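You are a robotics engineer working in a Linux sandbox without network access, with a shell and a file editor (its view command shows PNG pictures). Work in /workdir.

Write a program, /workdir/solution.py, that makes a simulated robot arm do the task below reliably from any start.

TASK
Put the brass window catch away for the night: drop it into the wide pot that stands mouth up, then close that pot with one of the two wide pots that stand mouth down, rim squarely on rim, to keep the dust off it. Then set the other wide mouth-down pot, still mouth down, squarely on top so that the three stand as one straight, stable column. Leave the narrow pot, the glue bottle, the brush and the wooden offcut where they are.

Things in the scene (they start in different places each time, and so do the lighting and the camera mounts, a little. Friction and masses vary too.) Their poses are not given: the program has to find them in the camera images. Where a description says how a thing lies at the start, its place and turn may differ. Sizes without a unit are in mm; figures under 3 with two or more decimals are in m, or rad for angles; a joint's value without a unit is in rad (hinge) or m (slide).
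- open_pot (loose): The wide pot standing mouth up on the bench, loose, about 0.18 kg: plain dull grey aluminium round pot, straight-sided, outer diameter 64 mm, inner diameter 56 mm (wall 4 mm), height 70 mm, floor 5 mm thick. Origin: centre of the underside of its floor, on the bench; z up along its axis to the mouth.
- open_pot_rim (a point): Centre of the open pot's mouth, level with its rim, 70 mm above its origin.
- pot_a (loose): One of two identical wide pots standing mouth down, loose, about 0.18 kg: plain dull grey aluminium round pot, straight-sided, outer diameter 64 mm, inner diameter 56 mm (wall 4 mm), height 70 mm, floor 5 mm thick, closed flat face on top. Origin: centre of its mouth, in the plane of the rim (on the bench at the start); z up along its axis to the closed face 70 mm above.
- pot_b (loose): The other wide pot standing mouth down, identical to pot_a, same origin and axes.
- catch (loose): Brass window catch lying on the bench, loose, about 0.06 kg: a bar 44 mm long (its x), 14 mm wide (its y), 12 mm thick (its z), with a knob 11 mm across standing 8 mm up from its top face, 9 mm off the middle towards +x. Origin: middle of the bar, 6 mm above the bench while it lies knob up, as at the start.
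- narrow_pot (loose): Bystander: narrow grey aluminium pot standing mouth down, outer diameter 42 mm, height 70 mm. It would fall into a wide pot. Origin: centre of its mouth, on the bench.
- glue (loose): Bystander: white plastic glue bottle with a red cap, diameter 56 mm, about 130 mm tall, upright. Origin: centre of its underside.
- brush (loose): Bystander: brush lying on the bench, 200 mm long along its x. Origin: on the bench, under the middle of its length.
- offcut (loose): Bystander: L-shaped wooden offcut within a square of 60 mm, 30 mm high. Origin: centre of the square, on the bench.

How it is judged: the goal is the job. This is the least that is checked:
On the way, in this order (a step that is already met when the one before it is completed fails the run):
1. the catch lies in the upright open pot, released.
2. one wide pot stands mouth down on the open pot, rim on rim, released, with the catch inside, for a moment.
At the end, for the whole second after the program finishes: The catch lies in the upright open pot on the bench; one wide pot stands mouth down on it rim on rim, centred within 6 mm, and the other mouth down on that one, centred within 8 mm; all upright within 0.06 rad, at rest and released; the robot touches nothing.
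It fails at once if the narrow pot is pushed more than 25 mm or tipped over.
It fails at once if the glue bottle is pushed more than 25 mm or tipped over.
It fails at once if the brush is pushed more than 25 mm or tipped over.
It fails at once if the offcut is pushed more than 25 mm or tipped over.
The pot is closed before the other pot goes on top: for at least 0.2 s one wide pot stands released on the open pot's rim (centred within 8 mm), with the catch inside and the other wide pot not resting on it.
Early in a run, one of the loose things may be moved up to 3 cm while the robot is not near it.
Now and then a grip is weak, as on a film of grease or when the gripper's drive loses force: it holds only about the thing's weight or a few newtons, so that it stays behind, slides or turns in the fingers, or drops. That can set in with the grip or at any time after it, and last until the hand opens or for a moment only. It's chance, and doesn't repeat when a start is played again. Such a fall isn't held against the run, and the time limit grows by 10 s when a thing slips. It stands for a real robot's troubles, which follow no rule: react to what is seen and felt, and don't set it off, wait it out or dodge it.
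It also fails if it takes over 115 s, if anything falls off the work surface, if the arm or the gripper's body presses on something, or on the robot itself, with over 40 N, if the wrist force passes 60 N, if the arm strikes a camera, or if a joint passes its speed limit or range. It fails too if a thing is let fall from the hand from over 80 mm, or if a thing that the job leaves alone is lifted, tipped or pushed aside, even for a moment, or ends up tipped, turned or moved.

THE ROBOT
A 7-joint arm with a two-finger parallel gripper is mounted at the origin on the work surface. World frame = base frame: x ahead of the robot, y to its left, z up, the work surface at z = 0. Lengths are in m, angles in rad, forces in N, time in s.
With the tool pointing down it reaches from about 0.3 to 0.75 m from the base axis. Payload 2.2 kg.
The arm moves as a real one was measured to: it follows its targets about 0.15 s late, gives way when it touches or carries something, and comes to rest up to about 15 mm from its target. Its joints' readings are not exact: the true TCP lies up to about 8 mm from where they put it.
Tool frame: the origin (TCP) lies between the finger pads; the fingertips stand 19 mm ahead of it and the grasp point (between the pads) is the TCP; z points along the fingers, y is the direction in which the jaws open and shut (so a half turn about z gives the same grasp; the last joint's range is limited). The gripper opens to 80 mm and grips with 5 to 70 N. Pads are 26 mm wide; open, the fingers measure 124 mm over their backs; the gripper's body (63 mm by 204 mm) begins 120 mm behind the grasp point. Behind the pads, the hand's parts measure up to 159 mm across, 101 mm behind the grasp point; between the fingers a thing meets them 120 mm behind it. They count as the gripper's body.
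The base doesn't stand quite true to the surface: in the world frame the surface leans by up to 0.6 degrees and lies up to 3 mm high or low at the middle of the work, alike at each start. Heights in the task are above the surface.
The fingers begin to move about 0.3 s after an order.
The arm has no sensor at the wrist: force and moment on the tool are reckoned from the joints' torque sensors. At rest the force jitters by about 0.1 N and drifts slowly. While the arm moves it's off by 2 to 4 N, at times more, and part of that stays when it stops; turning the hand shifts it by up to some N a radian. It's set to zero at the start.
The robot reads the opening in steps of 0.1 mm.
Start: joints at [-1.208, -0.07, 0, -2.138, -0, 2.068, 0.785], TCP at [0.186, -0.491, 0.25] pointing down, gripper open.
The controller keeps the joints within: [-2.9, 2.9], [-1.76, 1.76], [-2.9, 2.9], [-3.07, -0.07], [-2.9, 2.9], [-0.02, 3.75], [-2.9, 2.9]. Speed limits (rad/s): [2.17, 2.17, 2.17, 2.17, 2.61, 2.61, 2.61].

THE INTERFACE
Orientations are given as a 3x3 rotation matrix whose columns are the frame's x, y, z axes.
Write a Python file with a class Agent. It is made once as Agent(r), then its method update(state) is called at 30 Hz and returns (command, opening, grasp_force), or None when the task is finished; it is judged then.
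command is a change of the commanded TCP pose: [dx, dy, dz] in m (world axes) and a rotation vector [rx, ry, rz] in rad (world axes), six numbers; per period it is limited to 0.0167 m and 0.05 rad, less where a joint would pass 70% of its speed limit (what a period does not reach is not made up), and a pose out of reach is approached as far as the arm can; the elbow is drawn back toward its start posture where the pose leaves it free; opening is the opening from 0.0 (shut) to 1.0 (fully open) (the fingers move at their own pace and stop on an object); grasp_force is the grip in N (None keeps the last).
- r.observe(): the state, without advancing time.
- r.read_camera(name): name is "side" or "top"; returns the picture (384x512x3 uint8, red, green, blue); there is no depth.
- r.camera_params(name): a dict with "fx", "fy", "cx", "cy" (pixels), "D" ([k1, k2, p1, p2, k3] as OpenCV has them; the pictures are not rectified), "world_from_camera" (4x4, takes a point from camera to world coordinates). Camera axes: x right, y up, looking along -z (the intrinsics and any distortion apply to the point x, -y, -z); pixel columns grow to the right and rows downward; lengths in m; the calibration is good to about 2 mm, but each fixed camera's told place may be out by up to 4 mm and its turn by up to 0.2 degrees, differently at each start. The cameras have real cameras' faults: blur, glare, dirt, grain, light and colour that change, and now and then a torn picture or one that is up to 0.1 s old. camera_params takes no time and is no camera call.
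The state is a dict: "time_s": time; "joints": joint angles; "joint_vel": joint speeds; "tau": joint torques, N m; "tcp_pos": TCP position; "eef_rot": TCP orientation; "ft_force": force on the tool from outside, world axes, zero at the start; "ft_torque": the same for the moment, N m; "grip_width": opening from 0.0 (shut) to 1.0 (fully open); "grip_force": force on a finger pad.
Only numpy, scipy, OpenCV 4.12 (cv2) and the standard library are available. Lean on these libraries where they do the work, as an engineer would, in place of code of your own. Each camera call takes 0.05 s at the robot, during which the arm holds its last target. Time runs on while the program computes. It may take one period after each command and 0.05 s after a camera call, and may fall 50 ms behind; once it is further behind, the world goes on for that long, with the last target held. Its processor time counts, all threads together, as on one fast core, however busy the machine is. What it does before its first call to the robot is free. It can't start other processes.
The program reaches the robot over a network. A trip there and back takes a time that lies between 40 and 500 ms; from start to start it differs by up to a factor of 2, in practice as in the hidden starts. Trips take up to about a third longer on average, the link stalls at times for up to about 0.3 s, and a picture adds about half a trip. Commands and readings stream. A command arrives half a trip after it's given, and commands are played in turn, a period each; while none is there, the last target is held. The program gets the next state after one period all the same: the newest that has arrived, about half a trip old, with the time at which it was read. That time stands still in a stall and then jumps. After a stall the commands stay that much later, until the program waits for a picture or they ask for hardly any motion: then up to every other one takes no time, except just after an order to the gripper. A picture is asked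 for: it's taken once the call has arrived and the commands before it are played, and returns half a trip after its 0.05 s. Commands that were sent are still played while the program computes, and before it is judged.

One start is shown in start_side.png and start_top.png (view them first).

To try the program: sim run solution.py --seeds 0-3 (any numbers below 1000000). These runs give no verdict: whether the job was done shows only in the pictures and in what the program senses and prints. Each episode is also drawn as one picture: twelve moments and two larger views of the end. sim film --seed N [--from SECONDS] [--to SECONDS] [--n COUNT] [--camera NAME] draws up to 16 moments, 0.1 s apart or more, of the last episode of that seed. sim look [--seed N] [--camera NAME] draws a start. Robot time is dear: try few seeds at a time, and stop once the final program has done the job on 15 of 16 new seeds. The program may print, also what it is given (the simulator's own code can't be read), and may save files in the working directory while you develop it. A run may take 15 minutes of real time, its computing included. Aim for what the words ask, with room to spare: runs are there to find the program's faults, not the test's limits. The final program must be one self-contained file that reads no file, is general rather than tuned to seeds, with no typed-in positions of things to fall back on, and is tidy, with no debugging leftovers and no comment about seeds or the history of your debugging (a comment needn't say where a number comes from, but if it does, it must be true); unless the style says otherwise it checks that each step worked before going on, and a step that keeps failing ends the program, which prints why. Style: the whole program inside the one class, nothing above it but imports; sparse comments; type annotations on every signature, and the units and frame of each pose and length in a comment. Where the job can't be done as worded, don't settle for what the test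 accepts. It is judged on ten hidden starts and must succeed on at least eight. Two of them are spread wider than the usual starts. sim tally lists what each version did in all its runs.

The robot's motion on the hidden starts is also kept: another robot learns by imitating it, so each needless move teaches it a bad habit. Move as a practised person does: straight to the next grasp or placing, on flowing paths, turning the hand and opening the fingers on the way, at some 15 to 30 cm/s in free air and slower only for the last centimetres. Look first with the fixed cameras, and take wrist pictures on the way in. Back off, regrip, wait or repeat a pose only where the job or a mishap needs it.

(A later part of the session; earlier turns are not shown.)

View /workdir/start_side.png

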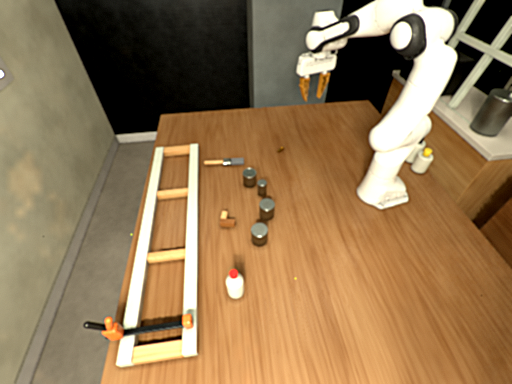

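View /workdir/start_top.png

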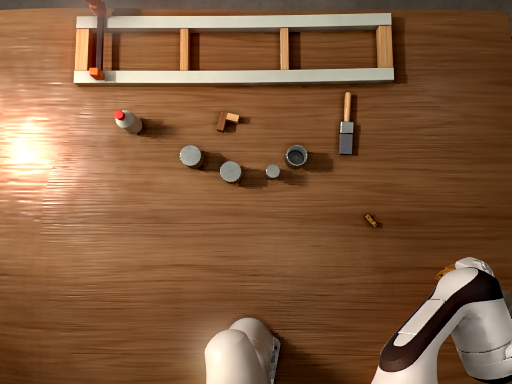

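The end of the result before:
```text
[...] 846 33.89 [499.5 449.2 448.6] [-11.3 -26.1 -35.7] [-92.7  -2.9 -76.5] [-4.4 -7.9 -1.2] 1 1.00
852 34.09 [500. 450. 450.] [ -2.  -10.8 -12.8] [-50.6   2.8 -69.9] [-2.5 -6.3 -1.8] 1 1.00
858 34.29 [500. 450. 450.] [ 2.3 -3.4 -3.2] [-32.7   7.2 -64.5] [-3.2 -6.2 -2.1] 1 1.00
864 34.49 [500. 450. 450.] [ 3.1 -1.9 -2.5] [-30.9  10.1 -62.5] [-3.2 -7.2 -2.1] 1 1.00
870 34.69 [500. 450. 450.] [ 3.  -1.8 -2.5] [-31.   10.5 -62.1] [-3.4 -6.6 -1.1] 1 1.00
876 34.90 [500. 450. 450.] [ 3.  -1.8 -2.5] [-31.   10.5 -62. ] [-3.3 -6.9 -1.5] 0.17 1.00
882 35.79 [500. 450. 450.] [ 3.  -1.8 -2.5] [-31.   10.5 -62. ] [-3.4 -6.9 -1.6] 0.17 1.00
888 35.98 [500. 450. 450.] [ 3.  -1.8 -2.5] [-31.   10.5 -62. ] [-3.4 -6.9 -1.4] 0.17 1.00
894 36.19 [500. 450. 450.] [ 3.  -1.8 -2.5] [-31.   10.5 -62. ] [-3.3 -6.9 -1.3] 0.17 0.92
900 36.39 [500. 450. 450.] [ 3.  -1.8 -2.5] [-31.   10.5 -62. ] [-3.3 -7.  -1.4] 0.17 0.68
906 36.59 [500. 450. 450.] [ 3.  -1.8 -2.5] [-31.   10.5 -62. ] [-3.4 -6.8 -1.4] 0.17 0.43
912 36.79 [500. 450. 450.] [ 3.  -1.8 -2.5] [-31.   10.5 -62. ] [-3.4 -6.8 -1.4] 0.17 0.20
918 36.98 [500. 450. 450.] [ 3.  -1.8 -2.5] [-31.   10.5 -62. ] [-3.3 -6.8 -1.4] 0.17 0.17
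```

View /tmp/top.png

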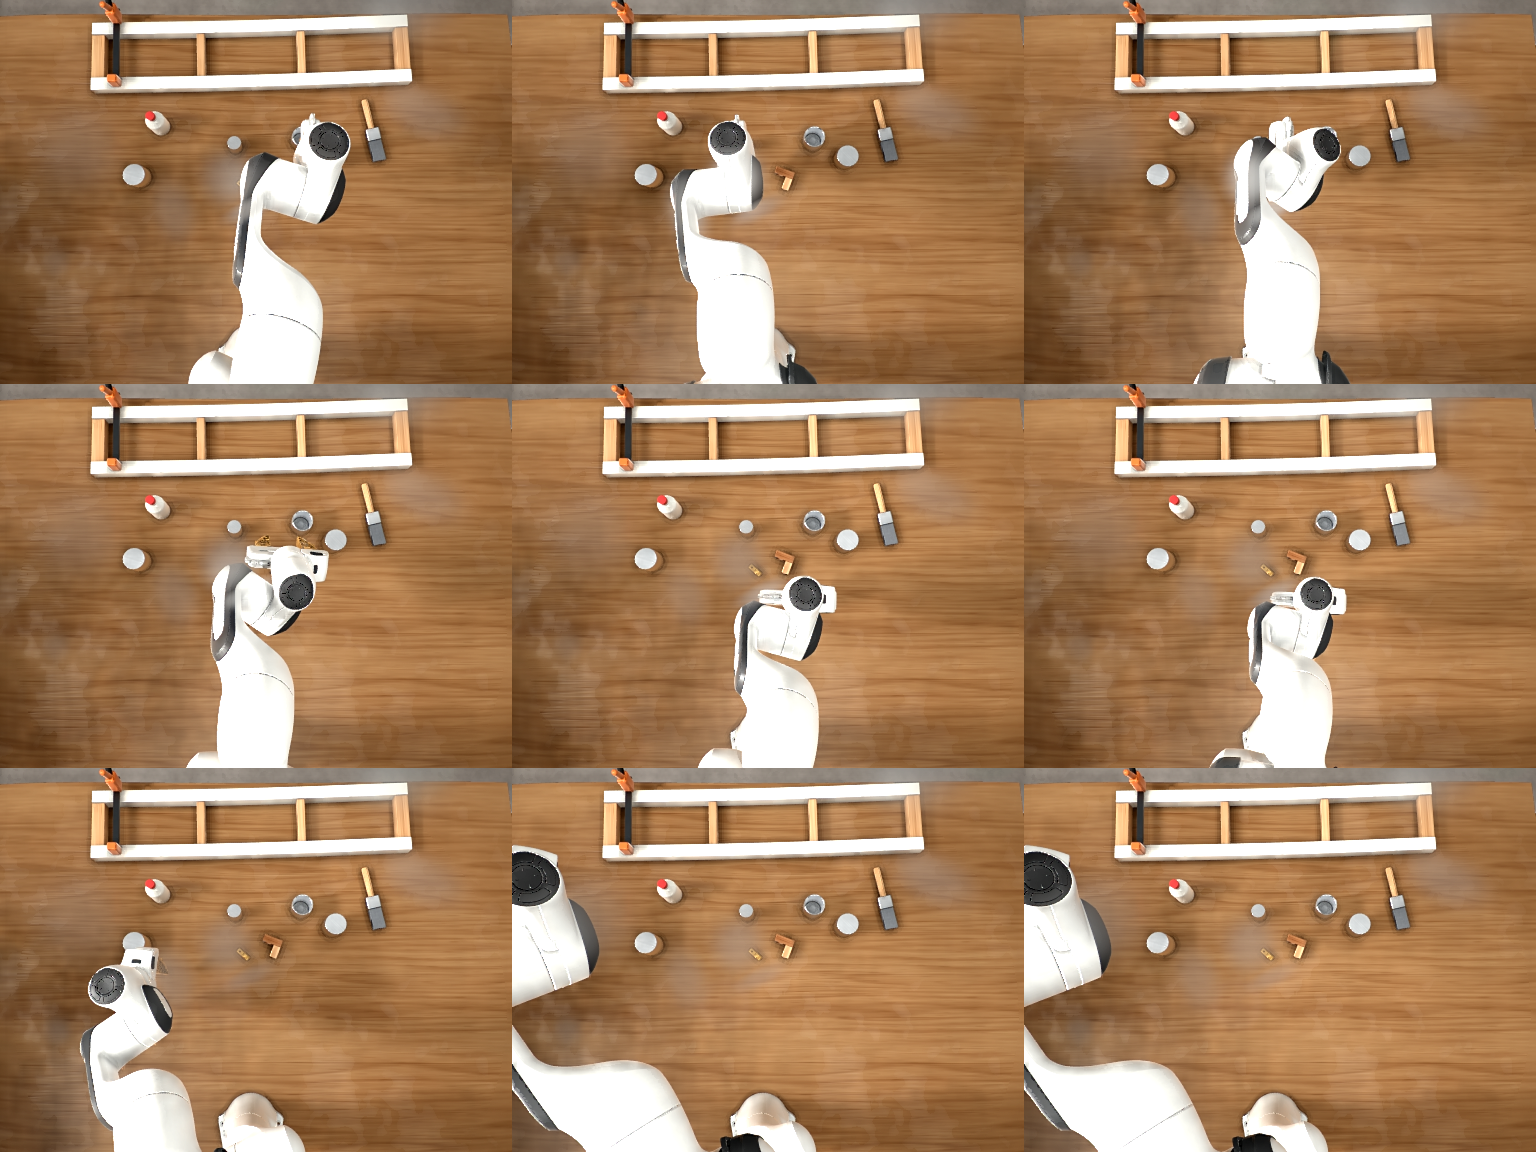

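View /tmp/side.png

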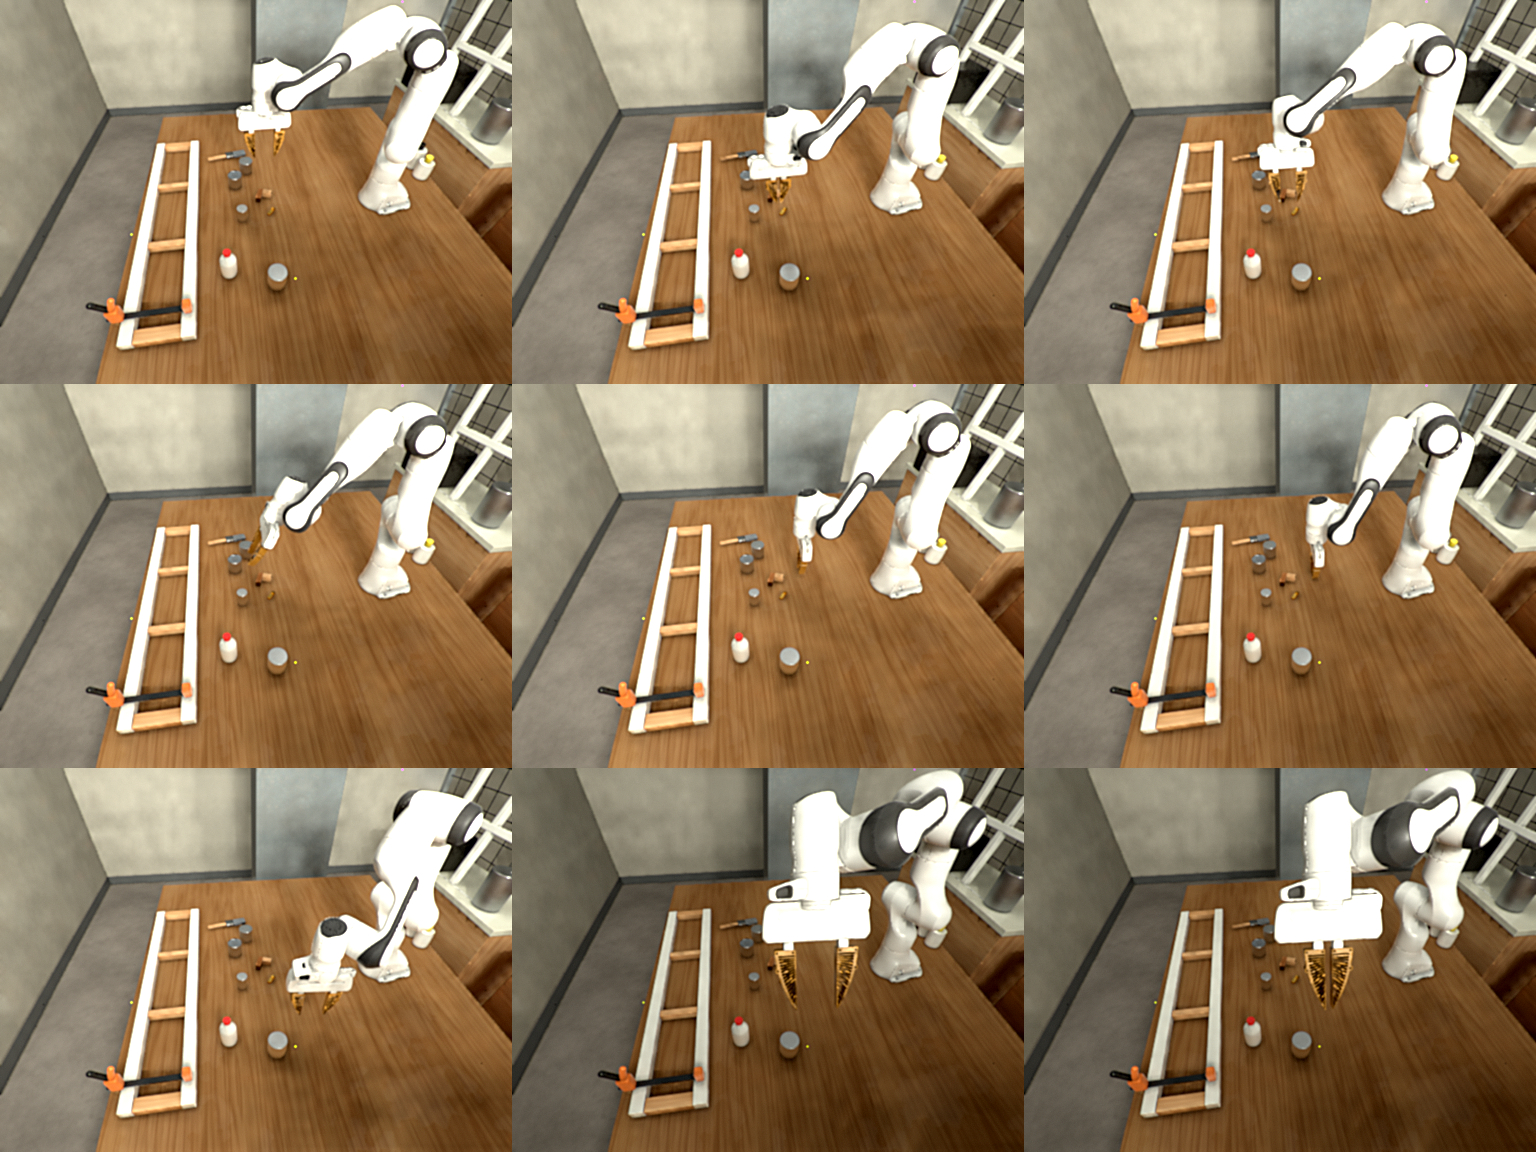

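```bash
cd /workdir; mkdir -p data/start; cat > probe2.py <<'E'
import numpy as np, pickle
class Agent:
    def __init__(s,r):
        d={n:(r.camera_params(n),r.read_camera(n)) for n in ('top','side')}
        k='%.5f'%d['top'][0]['world_from_camera'][0,3]
        pickle.dump((d,r.observe()),open(f'data/start/{k}.pkl','wb')); print(k,r.observe()['time_s'])
    def update(s,st): return None
E
for s in 1 4 5 7 9 11 13 14 18 20 21; do sim run probe2.py --seeds $s > /tmp/o; k=$(grep -A1 printed /tmp/o | tail -1 | awk '{print $1}'); mv data/start/$k.pkl data/start/s$s.pkl; echo $s $(grep -A1 printed /tmp/o | tail -1); done
cat > kin.py <<'E'
import numpy as np
from scipy.spatial.transform import Rotation as Ro
A=[0,0,0,.0825,-.0825,0,.088];D=[.333,0,.316,0,.384,0,0];AL=np.pi/2*np.array([0,-1,1,1,-1,1,1])
def frames(q,L=.317):
    T=np.eye(4);out=[]
    for a,d,al,t in zip(A,D,AL,q):
        c,s,ca,sa=np.cos(t),np.sin(t),np.cos(al),np.sin(al)
        T=T@np.array([[c,-s,0,a],[s*ca,c*ca,-sa,-sa*d],[s*sa,c*sa,ca,ca*d],[0,0,0,1]]);out.append(T)
    c=np.sqrt(.5)
    out.append(T@np.array([[c,c,0,0],[-c,c,0,0],[0,0,1,L],[0,0,0,1]]))
    return np.array(out)
def jac(F): 
    z=F[:7,:3,2]; return np.vstack([np.cross(z,F[7,:3,3]-F[:7,:3,3]).T,z.T])
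E
python3 - <<'E'
import pickle,numpy as np,cv2
from kin import *
np.set_printoptions(precision=4,suppress=True,linewidth=200)
log,pics,cams=pickle.load(open('data/probe1.pkl','rb'))
for i in (0,200,500,900):
    st=log[i][0];F=frames(st['joints'])[-1]
    print(F[:3,:3].T@(st['tcp_pos']-F[:3,3]),Ro.from_matrix(F[:3,:3].T@st['eef_rot']).as_rotvec(),st['joints'])
# rectify close-ups into tool y-z plane
c=cams['side'];T=c['world_from_camera']
def proj(P):
    p=(P-T[:3,3])@T[:3,:3]*[1,-1,-1];u=p[...,:2]/p[...,2:];r=(u**2).sum(-1,keepdims=True);u=u*(1+c['D'][0]*r);return u*[c['fx'],c['fy']]+[c['cx'],c['cy']]
o=[]
for k in (-2,-1,2):
    st=pics[k]['st'];y,z=np.meshgrid(np.arange(-120,120,.4)/1e3,np.arange(-220,50,.4)/1e3)
    P=st['tcp_pos']+y[...,None]*st['eef_rot'][:,1]+z[...,None]*st['eef_rot'][:,2]
    im=cv2.remap(pics[k]['side'][...,::-1].copy(),proj(P).astype('f'),None,cv2.INTER_CUBIC)
    w=st['grip_width']*40
    for yy in (-w,w,-102,102): cv2.line(im,(int((yy+120)/.4),0),(int((yy+120)/.4),700),(0,255,0))
    for zz in (0,19,-120): cv2.line(im,(0,int((zz+220)/.4)),(600,int((zz+220)/.4)),(0,255,0))
    o.append(im)
cv2.imwrite('/tmp/a.png',np.hstack(o))
E
```

View /tmp/a.png

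```text
1 0.34617 0.45
4 0.34681 0.5417
5 0.35509 0.6083
7 0.34348 0.675
9 0.35422 0.45
11 0.35317 0.65
13 0.37944 0.4833
14 0.37658 0.6833
18 0.36522 0.5833
20 0.37744 0.5083
21 0.37704 0.5167
[ 0.     -0.     -0.0237] [ 0.     -0.      0.0004] [-1.208  -0.0663  0.     -2.1374 -0.      2.068   0.785 ]
[-0.     -0.     -0.0237] [-0.     -0.      0.0004] [-0.2326  0.1218  0.1364 -2.2844  0.5542  2.2862  1.8811]
[ 0.     -0.     -0.0237] [0.     0.     0.0004] [-0.2568 -0.0402  0.0057 -2.728   0.0125  2.6798  0.5626]
[ 0.     -0.     -0.0237] [0.     0.     0.0004] [ 0.506   0.0521  0.0572 -1.6559  0.505   2.0056 -0.3051]
```

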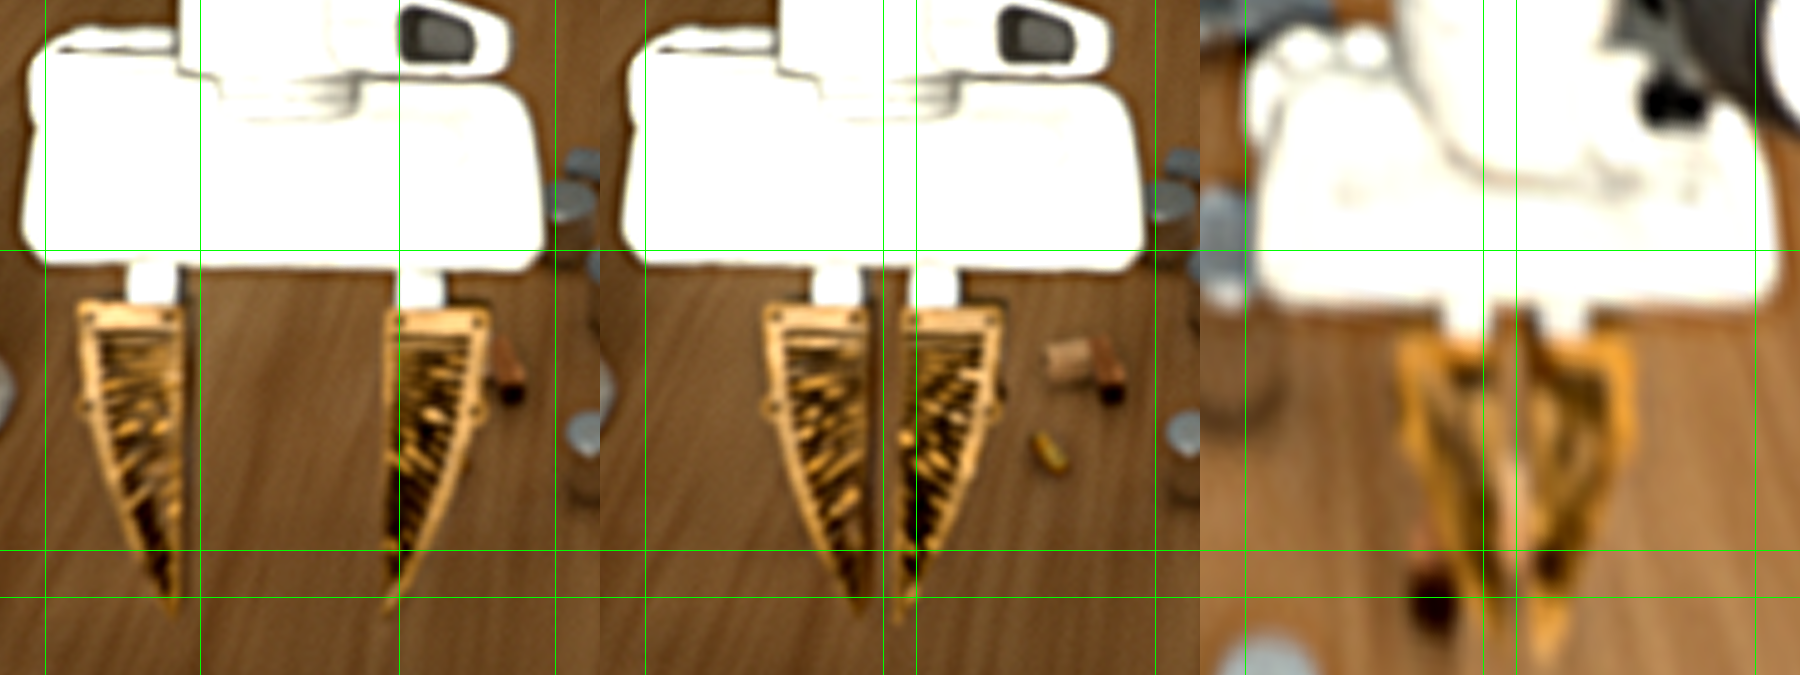

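```bash
cd /workdir; sed -i 's/L=.317/L=.2933/' kin.py; cat > fitdyn.py <<'E'
import pickle,numpy as np,cv2
from kin import *
from scipy.optimize import least_squares
from scipy.interpolate import interp1d
np.set_printoptions(precision=3,suppress=True,linewidth=200)
log,pics,cams=pickle.load(open('data/probe1.pkl','rb'))
t=np.array([l[0]['time_s'] for l in log]);q=np.array([l[0]['joints'] for l in log]);v=np.array([l[0]['joint_vel'] for l in log])
def qcmd(k):
    c=q[0].copy();out=[]
    for st,p,R,o in log:
        for it in range(3):
            F=frames(c);J=jac(F);e=np.r_[p-F[7,:3,3],Ro.from_matrix(R@F[7,:3,:3].T).as_rotvec()];P=np.linalg.pinv(J)
            c=c+P@e+(it==0)*k*(np.eye(7)-P@J)@(q[0]-c)
        out.append(c)
    return np.array(out)
rest=[92,160,222,312,384,590,786,870]
for k in (0,.01,.03,.1,.3):
    c=qcmd(k);print(k);print((c-q)[rest]*1e3)
E
python3 fitdyn.py
```

```text
0
[[-225.261    6.225  225.685    8.381   -4.705   11.185   21.326]
 [-458.284   30.646  460.41     3.503  -82.586   20.139   74.827]
 [-622.278   55.713  627.166    3.919  -99.363   21.826   53.974]
 [-677.893   -8.976  705.071  -18.124  154.833   54.071 -191.047]
 [-759.135  -41.2    777.901  -20.041  117.455    5.915 -126.05 ]
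 [-765.932  -41.212  779.827  -19.292  120.501    8.502 -136.375]
 [-843.289  -36.188  841.206    4.655  111.203  -16.759 -164.791]
 [-850.208   33.884  879.431   -5.429  -32.151   11.986  -42.649]]
0.01
[[-199.195    6.701  199.777    8.376   -5.834   11.201   22.156]
 [-363.029   22.209  364.587    3.16   -63.864   21.315   61.419]
 [-448.046   32.396  449.243    8.065  -53.54     4.438   22.533]
 [-473.311   -9.058  500.564  -18.047  155.458   53.965 -191.523]
 [-496.782  -26.765  504.184  -21.09    61.049    8.477  -85.981]
 [-453.434  -25.058  454.186  -20.453   55.299   11.337  -90.058]
 [-572.231  -14.581  566.308    3.963   66.021  -14.625 -132.013]
 [-717.93    21.921  737.113   -3.905  -12.493    5.412  -53.645]]
0.03
[[-168.962    7.21   169.722    8.372   -7.101   11.219   23.088]
 [-295.938   17.511  297.152    2.98   -52.237   21.929   53.09 ]
 [-387.202   26.653  387.214    9.322  -40.248   -0.965   13.471]
 [-465.9     -9.06   493.155  -18.044  155.478   53.961 -191.539]
 [-455.76   -25.345  461.702  -21.183   53.832    8.703  -80.855]
 [-445.689  -24.816  446.174  -20.469   53.981   11.375  -89.122]
 [-604.14   -16.242  598.552    4.008   69.922  -14.762 -134.844]
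 [-801.988   28.903  827.187   -4.822  -24.244    9.375  -47.082]]
0.1
[[-145.775    7.571  146.667    8.369   -8.045   11.231   23.782]
 [-263.924   15.569  264.986    2.908  -47.047   22.175   49.372]
 [-375.939   25.698  375.735    9.547  -37.9     -1.937   11.873]
 [-477.72    -9.056  504.971  -18.048  155.446   53.967 -191.514]
 [-439.878  -24.841  445.27   -21.215   51.116    8.782  -78.925]
 [-445.996  -24.825  446.492  -20.468   54.033   11.373  -89.159]
 [-628.564  -17.627  623.247    4.046   73.088  -14.88  -137.141]
 [-860.194   35.025  890.315   -5.564  -33.921   12.564  -41.654]]
0.3
[[-144.485    7.591  145.384    8.368   -8.096   11.231   23.82 ]
 [-262.646   15.495  263.703    2.906  -46.844   22.184   49.227]
 [-375.615   25.671  375.406    9.553  -37.833   -1.964   11.827]
 [-478.38    -9.056  505.632  -18.048  155.444   53.967 -191.513]
 [-439.768  -24.838  445.157  -21.215   51.097    8.783  -78.912]
 [-446.368  -24.836  446.876  -20.467   54.096   11.372  -89.204]
 [-629.204  -17.665  623.894    4.047   73.173  -14.884 -137.203]
 [-865.542   35.654  896.154   -5.638  -34.89    12.88   -41.11 ]]
```

```bash
cd /workdir; sed -i '/^rest=/,$d' fitdyn.py; cat > /tmp/f.py <<'E'
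exec(open('fitdyn.py').read())
for i in list(range(0,400,12))+list(range(690,880,12)): print(i,q[i],v[i])
E
PYTHONPATH=. python3 /tmp/f.py
```

```text
Traceback (most recent call last):
  File "/tmp/f.py", line 1, in <module>
    exec(open('fitdyn.py').read())
    ~~~~^^^^^^^^^^^^^^^^^^^^^^^^^^
  File "<string>", line 1, in <module>
ModuleNotFoundError: No module named 'cv2'
```

```bash
cd /workdir; python3 - < /tmp/f.py
```

```text
0 [-1.208 -0.066  0.    -2.137 -0.     2.068  0.785] [-0.004 -0.001 -0.003 -0.     0.002  0.005  0.001]
12 [-1.208 -0.066  0.    -2.137 -0.     2.068  0.785] [ 0.001 -0.    -0.002  0.004  0.001  0.002  0.   ]
24 [-1.186 -0.072  0.027 -2.156  0.     2.068  0.832] [ 0.159 -0.091  0.179 -0.169 -0.004 -0.001  0.418]
36 [-1.085 -0.154  0.139 -2.268  0.018  2.078  1.101] [ 0.336 -0.218  0.38  -0.311  0.11   0.104  0.893]
48 [-0.928 -0.187  0.308 -2.338  0.056  2.132  1.515] [ 0.394  0.018  0.395 -0.022  0.038  0.121  1.066]
60 [-0.788 -0.123  0.414 -2.302  0.057  2.182  1.872] [ 0.288  0.279  0.102  0.232 -0.028  0.033  0.642]
72 [-0.711 -0.041  0.417 -2.234  0.029  2.184  2.021] [ 0.124  0.07  -0.085  0.063 -0.033 -0.001  0.106]
84 [-0.659 -0.037  0.364 -2.23   0.026  2.184  2.027] [ 0.132 -0.003 -0.125  0.001 -0.005 -0.     0.009]
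96 [-0.612 -0.037  0.318 -2.23   0.024  2.184  2.029] [ 0.109  0.001 -0.109 -0.001 -0.001  0.001  0.005]
108 [-0.567 -0.036  0.274 -2.23   0.022  2.184  2.031] [ 0.071  0.003 -0.056 -0.003  0.002 -0.003  0.017]
120 [-0.474 -0.019  0.274 -2.249  0.022  2.204  2.122] [ 0.384  0.072  0.123 -0.168 -0.002  0.213  0.483]
132 [-0.318  0.034  0.338 -2.294  0.001  2.301  2.35 ] [ 0.365  0.196  0.093 -0.007 -0.105  0.204  0.531]
144 [-0.238  0.079  0.338 -2.294 -0.023  2.347  2.453] [ 0.083 -0.    -0.09   0.    -0.003  0.01   0.005]
156 [-0.198  0.079  0.295 -2.293 -0.023  2.347  2.453] [ 0.109 -0.001 -0.102 -0.    -0.002 -0.     0.002]
168 [-0.136  0.079  0.233 -2.292 -0.023  2.347  2.453] [ 0.001 -0.002 -0.001 -0.001 -0.003 -0.004 -0.001]
180 [-0.13   0.079  0.222 -2.292 -0.019  2.348  2.453] [ 0.017  0.001 -0.08   0.     0.18   0.014 -0.038]
192 [-0.175  0.09   0.156 -2.292  0.339  2.345  2.107] [-0.281  0.114 -0.131 -0.002  1.142 -0.12  -1.204]
204 [-0.238  0.131  0.135 -2.274  0.586  2.27   1.853] [ 0.003  0.035  0.007  0.055  0.1   -0.065 -0.066]
216 [-0.238  0.132  0.135 -2.27   0.594  2.263  1.849] [ 0.002  0.001 -0.002  0.    -0.    -0.001 -0.004]
228 [-0.238  0.132  0.135 -2.27   0.595  2.262  1.848] [-0.002 -0.001 -0.001 -0.002 -0.001  0.002  0.001]
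240 [-0.236  0.132  0.133 -2.269  0.595  2.262  1.843] [ 0.013 -0.001 -0.015  0.007 -0.001  0.001 -0.086]
252 [-0.229  0.131  0.124 -2.254  0.526  2.267  1.717] [ 0.024 -0.038 -0.022  0.013 -0.436  0.139 -0.568]
264 [-0.217  0.086  0.113 -2.309  0.326  2.436  1.381] [ 0.004 -0.188 -0.051 -0.35  -0.436  0.681 -1.073]
276 [-0.217  0.02   0.079 -2.476  0.245  2.77   0.868] [ 0.004 -0.097 -0.096 -0.408  0.004  0.862 -1.405]
288 [-0.203  0.01   0.06  -2.561  0.466  2.987  0.308] [ 0.077 -0.001 -0.022 -0.039  0.582  0.193 -0.932]
300 [-0.187  0.01   0.053 -2.563  0.531  3.007  0.198] [ 0.017 -0.002 -0.016  0.     0.002  0.003 -0.014]
312 [-0.181  0.01   0.046 -2.563  0.531  3.007  0.197] [ 0.016 -0.    -0.015  0.005 -0.001 -0.004 -0.   ]
324 [-0.174  0.01   0.039 -2.563  0.531  3.007  0.197] [ 0.    -0.003 -0.001  0.     0.002 -0.001  0.   ]
336 [-0.173  0.008  0.027 -2.585  0.476  3.007  0.223] [-0.    -0.03  -0.095 -0.169 -0.6   -0.003  0.426]
348 [-0.213 -0.029  0.009 -2.666  0.199  2.871  0.433] [-0.159 -0.1   -0.001 -0.199 -0.595 -0.506  0.417]
360 [-0.252 -0.04   0.008 -2.722  0.042  2.715  0.541] [-0.042  0.004 -0.004 -0.07  -0.195 -0.219  0.134]
372 [-0.257 -0.04   0.008 -2.729  0.015  2.682  0.56 ] [-0.001  0.003  0.     0.001 -0.004 -0.005  0.   ]
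384 [-0.257 -0.04   0.007 -2.729  0.014  2.682  0.561] [ 0.001  0.001 -0.001  0.001 -0.002  0.002 -0.001]
396 [-0.257 -0.04   0.007 -2.729  0.014  2.682  0.561] [ 0.     0.    -0.001 -0.001 -0.002 -0.001  0.001]
690 [-0.25   0.044 -0.    -2.73   0.009  2.741  0.571] [-0.001 -0.067 -0.     0.029  0.    -0.002 -0.001]
702 [-0.25  -0.12  -0.    -2.708  0.009  2.582  0.571] [-0.    -0.408 -0.002 -0.    -0.002 -0.388 -0.003]
714 [-0.248 -0.154  0.002 -2.72   0.006  2.554  0.571] [ 0.059  0.     0.054 -0.014 -0.019 -0.001 -0.002]
726 [-0.138 -0.164  0.069 -2.736  0.006  2.554  0.495] [ 0.453 -0.084  0.244 -0.057 -0.005 -0.001 -0.397]
738 [ 0.084 -0.182  0.177 -2.733  0.014  2.552  0.282] [ 0.571  0.001  0.258  0.119  0.014 -0.007 -0.632]
750 [ 0.261 -0.12   0.25  -2.631  0.014  2.534  0.037] [ 0.313  0.288  0.094  0.32   0.001 -0.043 -0.556]
762 [ 0.328 -0.048  0.259 -2.553  0.002  2.52  -0.086] [ 0.093  0.121  0.001  0.13  -0.046 -0.036 -0.196]
774 [ 0.346 -0.036  0.246 -2.54  -0.005  2.514 -0.115] [ 0.051 -0.002 -0.053  0.002 -0.003  0.001  0.001]
786 [ 0.377 -0.036  0.216 -2.54  -0.007  2.514 -0.115] [ 0.072  0.003 -0.072  0.    -0.005 -0.003  0.001]
798 [ 0.415 -0.036  0.178 -2.54  -0.008  2.514 -0.115] [ 0.041  0.002 -0.035  0.001  0.002  0.001 -0.002]
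810 [ 0.438 -0.04   0.154 -2.495  0.007  2.484 -0.133] [ 0.072 -0.071 -0.07   0.257  0.232 -0.213 -0.184]
822 [ 0.47  -0.101  0.119 -2.332  0.16   2.34  -0.234] [ 0.079 -0.118 -0.102  0.555  0.435 -0.433 -0.235]
834 [ 0.495 -0.105  0.081 -2.074  0.328  2.178 -0.296] [ 0.048  0.093 -0.078  0.718  0.393 -0.371 -0.073]
846 [ 0.506 -0.02   0.061 -1.805  0.453  2.065 -0.305] [ 0.006  0.248 -0.023  0.575  0.228 -0.215  0.001]
858 [ 0.506  0.045  0.057 -1.666  0.502  2.012 -0.305] [-0.001  0.067 -0.001  0.119  0.034 -0.054 -0.002]
870 [ 0.506  0.052  0.057 -1.656  0.505  2.006 -0.305] [ 0.001  0.002  0.002  0.004  0.002 -0.004 -0.001]
```

```bash
cd /workdir; cat > fitdyn.py <<'E'
import pickle,numpy as np,cv2
from kin import *
from scipy.interpolate import interp1d
np.set_printoptions(precision=3,suppress=True,linewidth=200)
log,pics,cams=pickle.load(open('data/probe1.pkl','rb'))
t=np.array([l[0]['time_s'] for l in log]);q=np.array([l[0]['joints'] for l in log]);v=np.array([l[0]['joint_vel'] for l in log])
def qcmd(k,m):
    c=q[0].copy();out=[]
    for st,p,R,o in log:
        for it in range(2):
            F=frames(c);J=jac(F);e=np.r_[p-F[7,:3,3],Ro.from_matrix(R@F[7,:3,:3].T).as_rotvec()];P=np.linalg.pinv(J)
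            n=k*(np.eye(7)-P@J)@(q[0]-c);n*=min(1,m/(np.linalg.norm(n)+1e-12))
            c=c+P@e+(it==0)*n
        out.append(c)
    return np.array(out)
rest=[92,160,222,312,384,590,786,870]
E
cat > plot.py <<'E'
import numpy as np,cv2
COL=[(200,0,0),(0,140,0),(0,0,220),(150,0,150),(0,140,200),(90,90,90),(150,150,0)]
def panel(series,title='',w=1600,h=200,ylim=None,dots=False):
    im=np.full((h,w,3),255,np.uint8)
    X=np.concatenate([s[0] for s in series]);Y=np.concatenate([s[1] for s in series])
    x0,x1=X.min(),X.max();y0,y1=ylim or (Y.min(),Y.max()+1e-9)
    def ticks(a,b,n):
        s=10**np.floor(np.log10((b-a)/n));s*=next(k for k in (1,2,5,10) if (b-a)/(s*k)<=n);return np.arange(np.ceil(a/s),np.floor(b/s)+1)*s
    fx=lambda x:40+(x-x0)/(x1-x0)*(w-45);fy=lambda y:h-14-(np.clip(y,y0,y1)-y0)/(y1-y0)*(h-20)
    for x in ticks(x0,x1,w//50): cv2.line(im,(int(fx(x)),0),(int(fx(x)),h),(225,)*3);cv2.putText(im,'%g'%round(x,5),(int(fx(x)),h-2),0,.35,0)
    for y in ticks(y0,y1,8): cv2.line(im,(40,int(fy(y))),(w,int(fy(y))),(225 if y else 120,)*3);cv2.putText(im,'%g'%round(y,5),(0,int(fy(y))+3),0,.35,0)
    for (x,y),c in zip(series,COL):
        P=np.c_[fx(np.array(x)),fy(np.array(y))].astype(np.int32)
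        if dots:
            for p in P: cv2.circle(im,tuple(map(int,p)),1,c)
        else: cv2.polylines(im,[P],False,c,1,cv2.LINE_AA)
    cv2.putText(im,title,(50,14),0,.5,0);return im
E
python3 - <<'E'
from fitdyn import *
from plot import *
best=[]
for k in (.01,.02,.033,.05,.1):
  for m in (.0045,.005,.0055):
    c=qcmd(k,m);r=np.array(rest);best.append((np.abs(c[r-11]-q[r])[:,2].mean(),k,m))
print(sorted(best)[:4]);_,k,m=min(best);c=qcmd(k,m);print((c[r-11]-q[r])*1e3)
# play time of each command
tc=t.copy();j=np.where(np.diff(t)>.4)[0];tc[j]=t[j+1]-1/30
cc=interp1d(np.maximum.accumulate(tc)+np.arange(len(t))*1e-7+.22,c,axis=0,bounds_error=False,fill_value=(c[0],c[-1]))(t)
e=cc-q
Kq=np.diag([40,30,50,25,35,25,10.]);Kx=np.diag([750,750,750,15,15,15.])
tau=np.array([(lambda J:(J.T@Kx@J+Kq)@ee)(jac(frames(qq,.107))) for qq,ee in zip(q,e)])
cv2.imwrite('/tmp/a.png',np.vstack([np.hstack([panel([(v[:,i],e[:,i])],f'e{i+1}',450,220,dots=True),panel([(v[:,i],tau[:,i])],f'tau{i+1}',450,220,dots=True),panel([(t,tau[:,i]),(t,v[:,i]*5)],'',900,220)]) for i in range(7)]))
E
```

View /tmp/a.png

```text
[(np.float64(0.45451835532297225), 0.1, 0.0045), (np.float64(0.45611751166817904), 0.1, 0.005), (np.float64(0.4565967080990343), 0.05, 0.0045), (np.float64(0.4577632346540633), 0.1, 0.0055)]
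[[-149.038    7.522  149.911    8.369   -7.913   11.229   23.685]
 [-277.376   16.363  278.501    2.938  -49.202   22.075   50.916]
 [-376.733   25.764  376.545    9.531  -38.064   -1.868   11.984]
 [-476.279   -9.057  503.531  -18.048  155.449   53.966 -191.517]
 [-441.292  -24.885  446.732  -21.212   51.356    8.775  -79.096]
 [-441.473  -26.91   449.682  -22.72    56.624   11.775  -83.851]
 [-619.466  -17.077  614.044    4.013   71.836  -14.811 -136.231]
 [-792.723   28.036  817.201   -4.713  -22.833    8.905  -47.871]]
```

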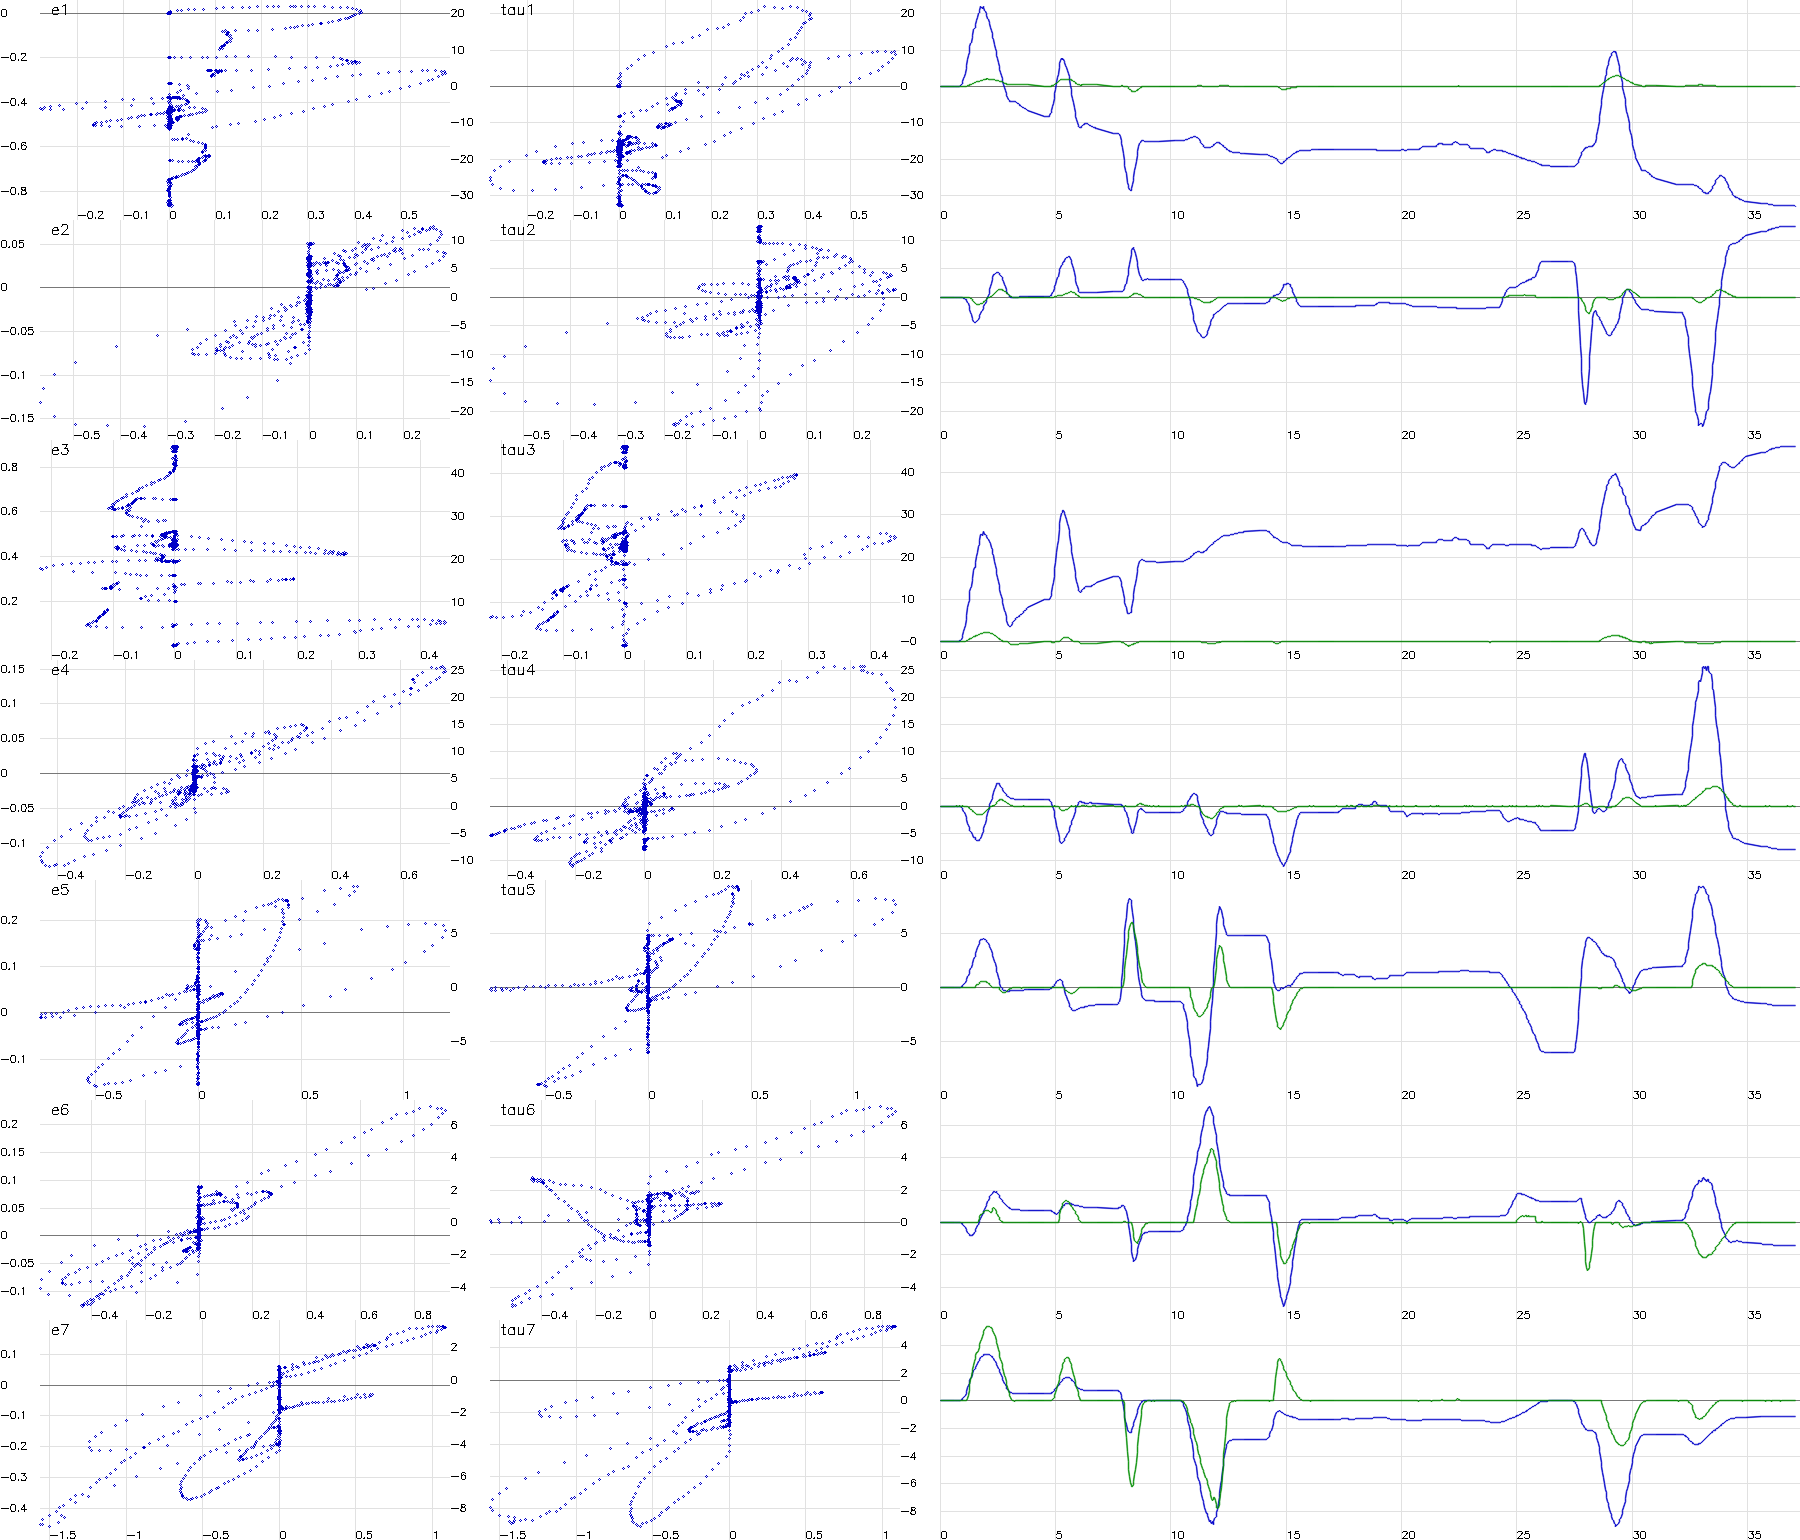

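```bash
cd /workdir; sed -i 's/n=k\*(np.eye(7)-P@J)@(q\[0\]-c);.*/n=k*(np.eye(7)-P@J)@((q[0]-c)*m)/' fitdyn.py
python3 - <<'E'
from fitdyn import *
from plot import *
best=[]
for k in (.015,.02,.025,.03):
  for m in ([0,0,1,0,0,0,0],[0,1,1,1,1,1,0],[0,1,1,1,0,0,0]):
    c=qcmd(k,m);r=np.array(rest);best.append((np.abs(c[r-11]-q[r])[:,2].mean(),k,m))
print(sorted(best)[:4]);_,k,m=min(best);c=qcmd(k,m);print((c[r-11]-q[r])*1e3)
tc=t.copy();j=np.where(np.diff(t)>.4)[0];tc[j]=t[j+1]-1/30
cc=interp1d(np.maximum.accumulate(tc)+np.arange(len(t))*1e-7+.24,c,axis=0,bounds_error=False,fill_value=(c[0],c[-1]))(t)
e=cc-q
Kq=np.diag([40,30,50,25,35,25,10.]);Kx=np.diag([750,750,750,15,15,15.])
tau=np.array([(lambda J:(J.T@Kx@J+Kq)@ee)(jac(frames(qq,.107))) for qq,ee in zip(q,e)])
cv2.imwrite('/tmp/a.png',np.vstack([np.hstack([panel([(v[:,i],e[:,i])],f'e{i+1}',450,220,dots=True),panel([(v[:,i],tau[:,i])],f'tau{i+1}',450,220,dots=True),panel([(t,tau[:,i]),(t,v[:,i]*5)],'',900,220)]) for i in range(7)]))
E
```

View /tmp/a.png

```text
[(np.float64(0.01283320023142048), 0.02, [0, 1, 1, 1, 0, 0, 0]), (np.float64(0.01331306297854827), 0.02, [0, 0, 1, 0, 0, 0, 0]), (np.float64(0.017735844625628792), 0.02, [0, 1, 1, 1, 1, 1, 0]), (np.float64(0.020041675619400685), 0.025, [0, 1, 1, 1, 1, 1, 0])]
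[[ -13.455    9.208   15.048    8.355  -13.052   11.283   27.465]
 [ -28.952    5.836   29.068    2.569  -13.847   23.332   25.577]
 [ -14.446    8.694    7.724   15.907   25.802  -30.323  -31.124]
 [  29.602   -9.113   -2.205  -17.897  156.658   53.761 -192.439]
 [ -20.618  -18.605   13.313  -21.599  -11.467    9.712  -34.47 ]
 [  -3.16   -20.401   -2.366  -23.134  -10.807   12.778  -35.965]
 [  13.363   -0.765  -23.387    3.629   18.41   -13.63   -97.462]
 [  -2.268    1.675   -9.556    0.948   46.714  -16.089  -86.221]]
```

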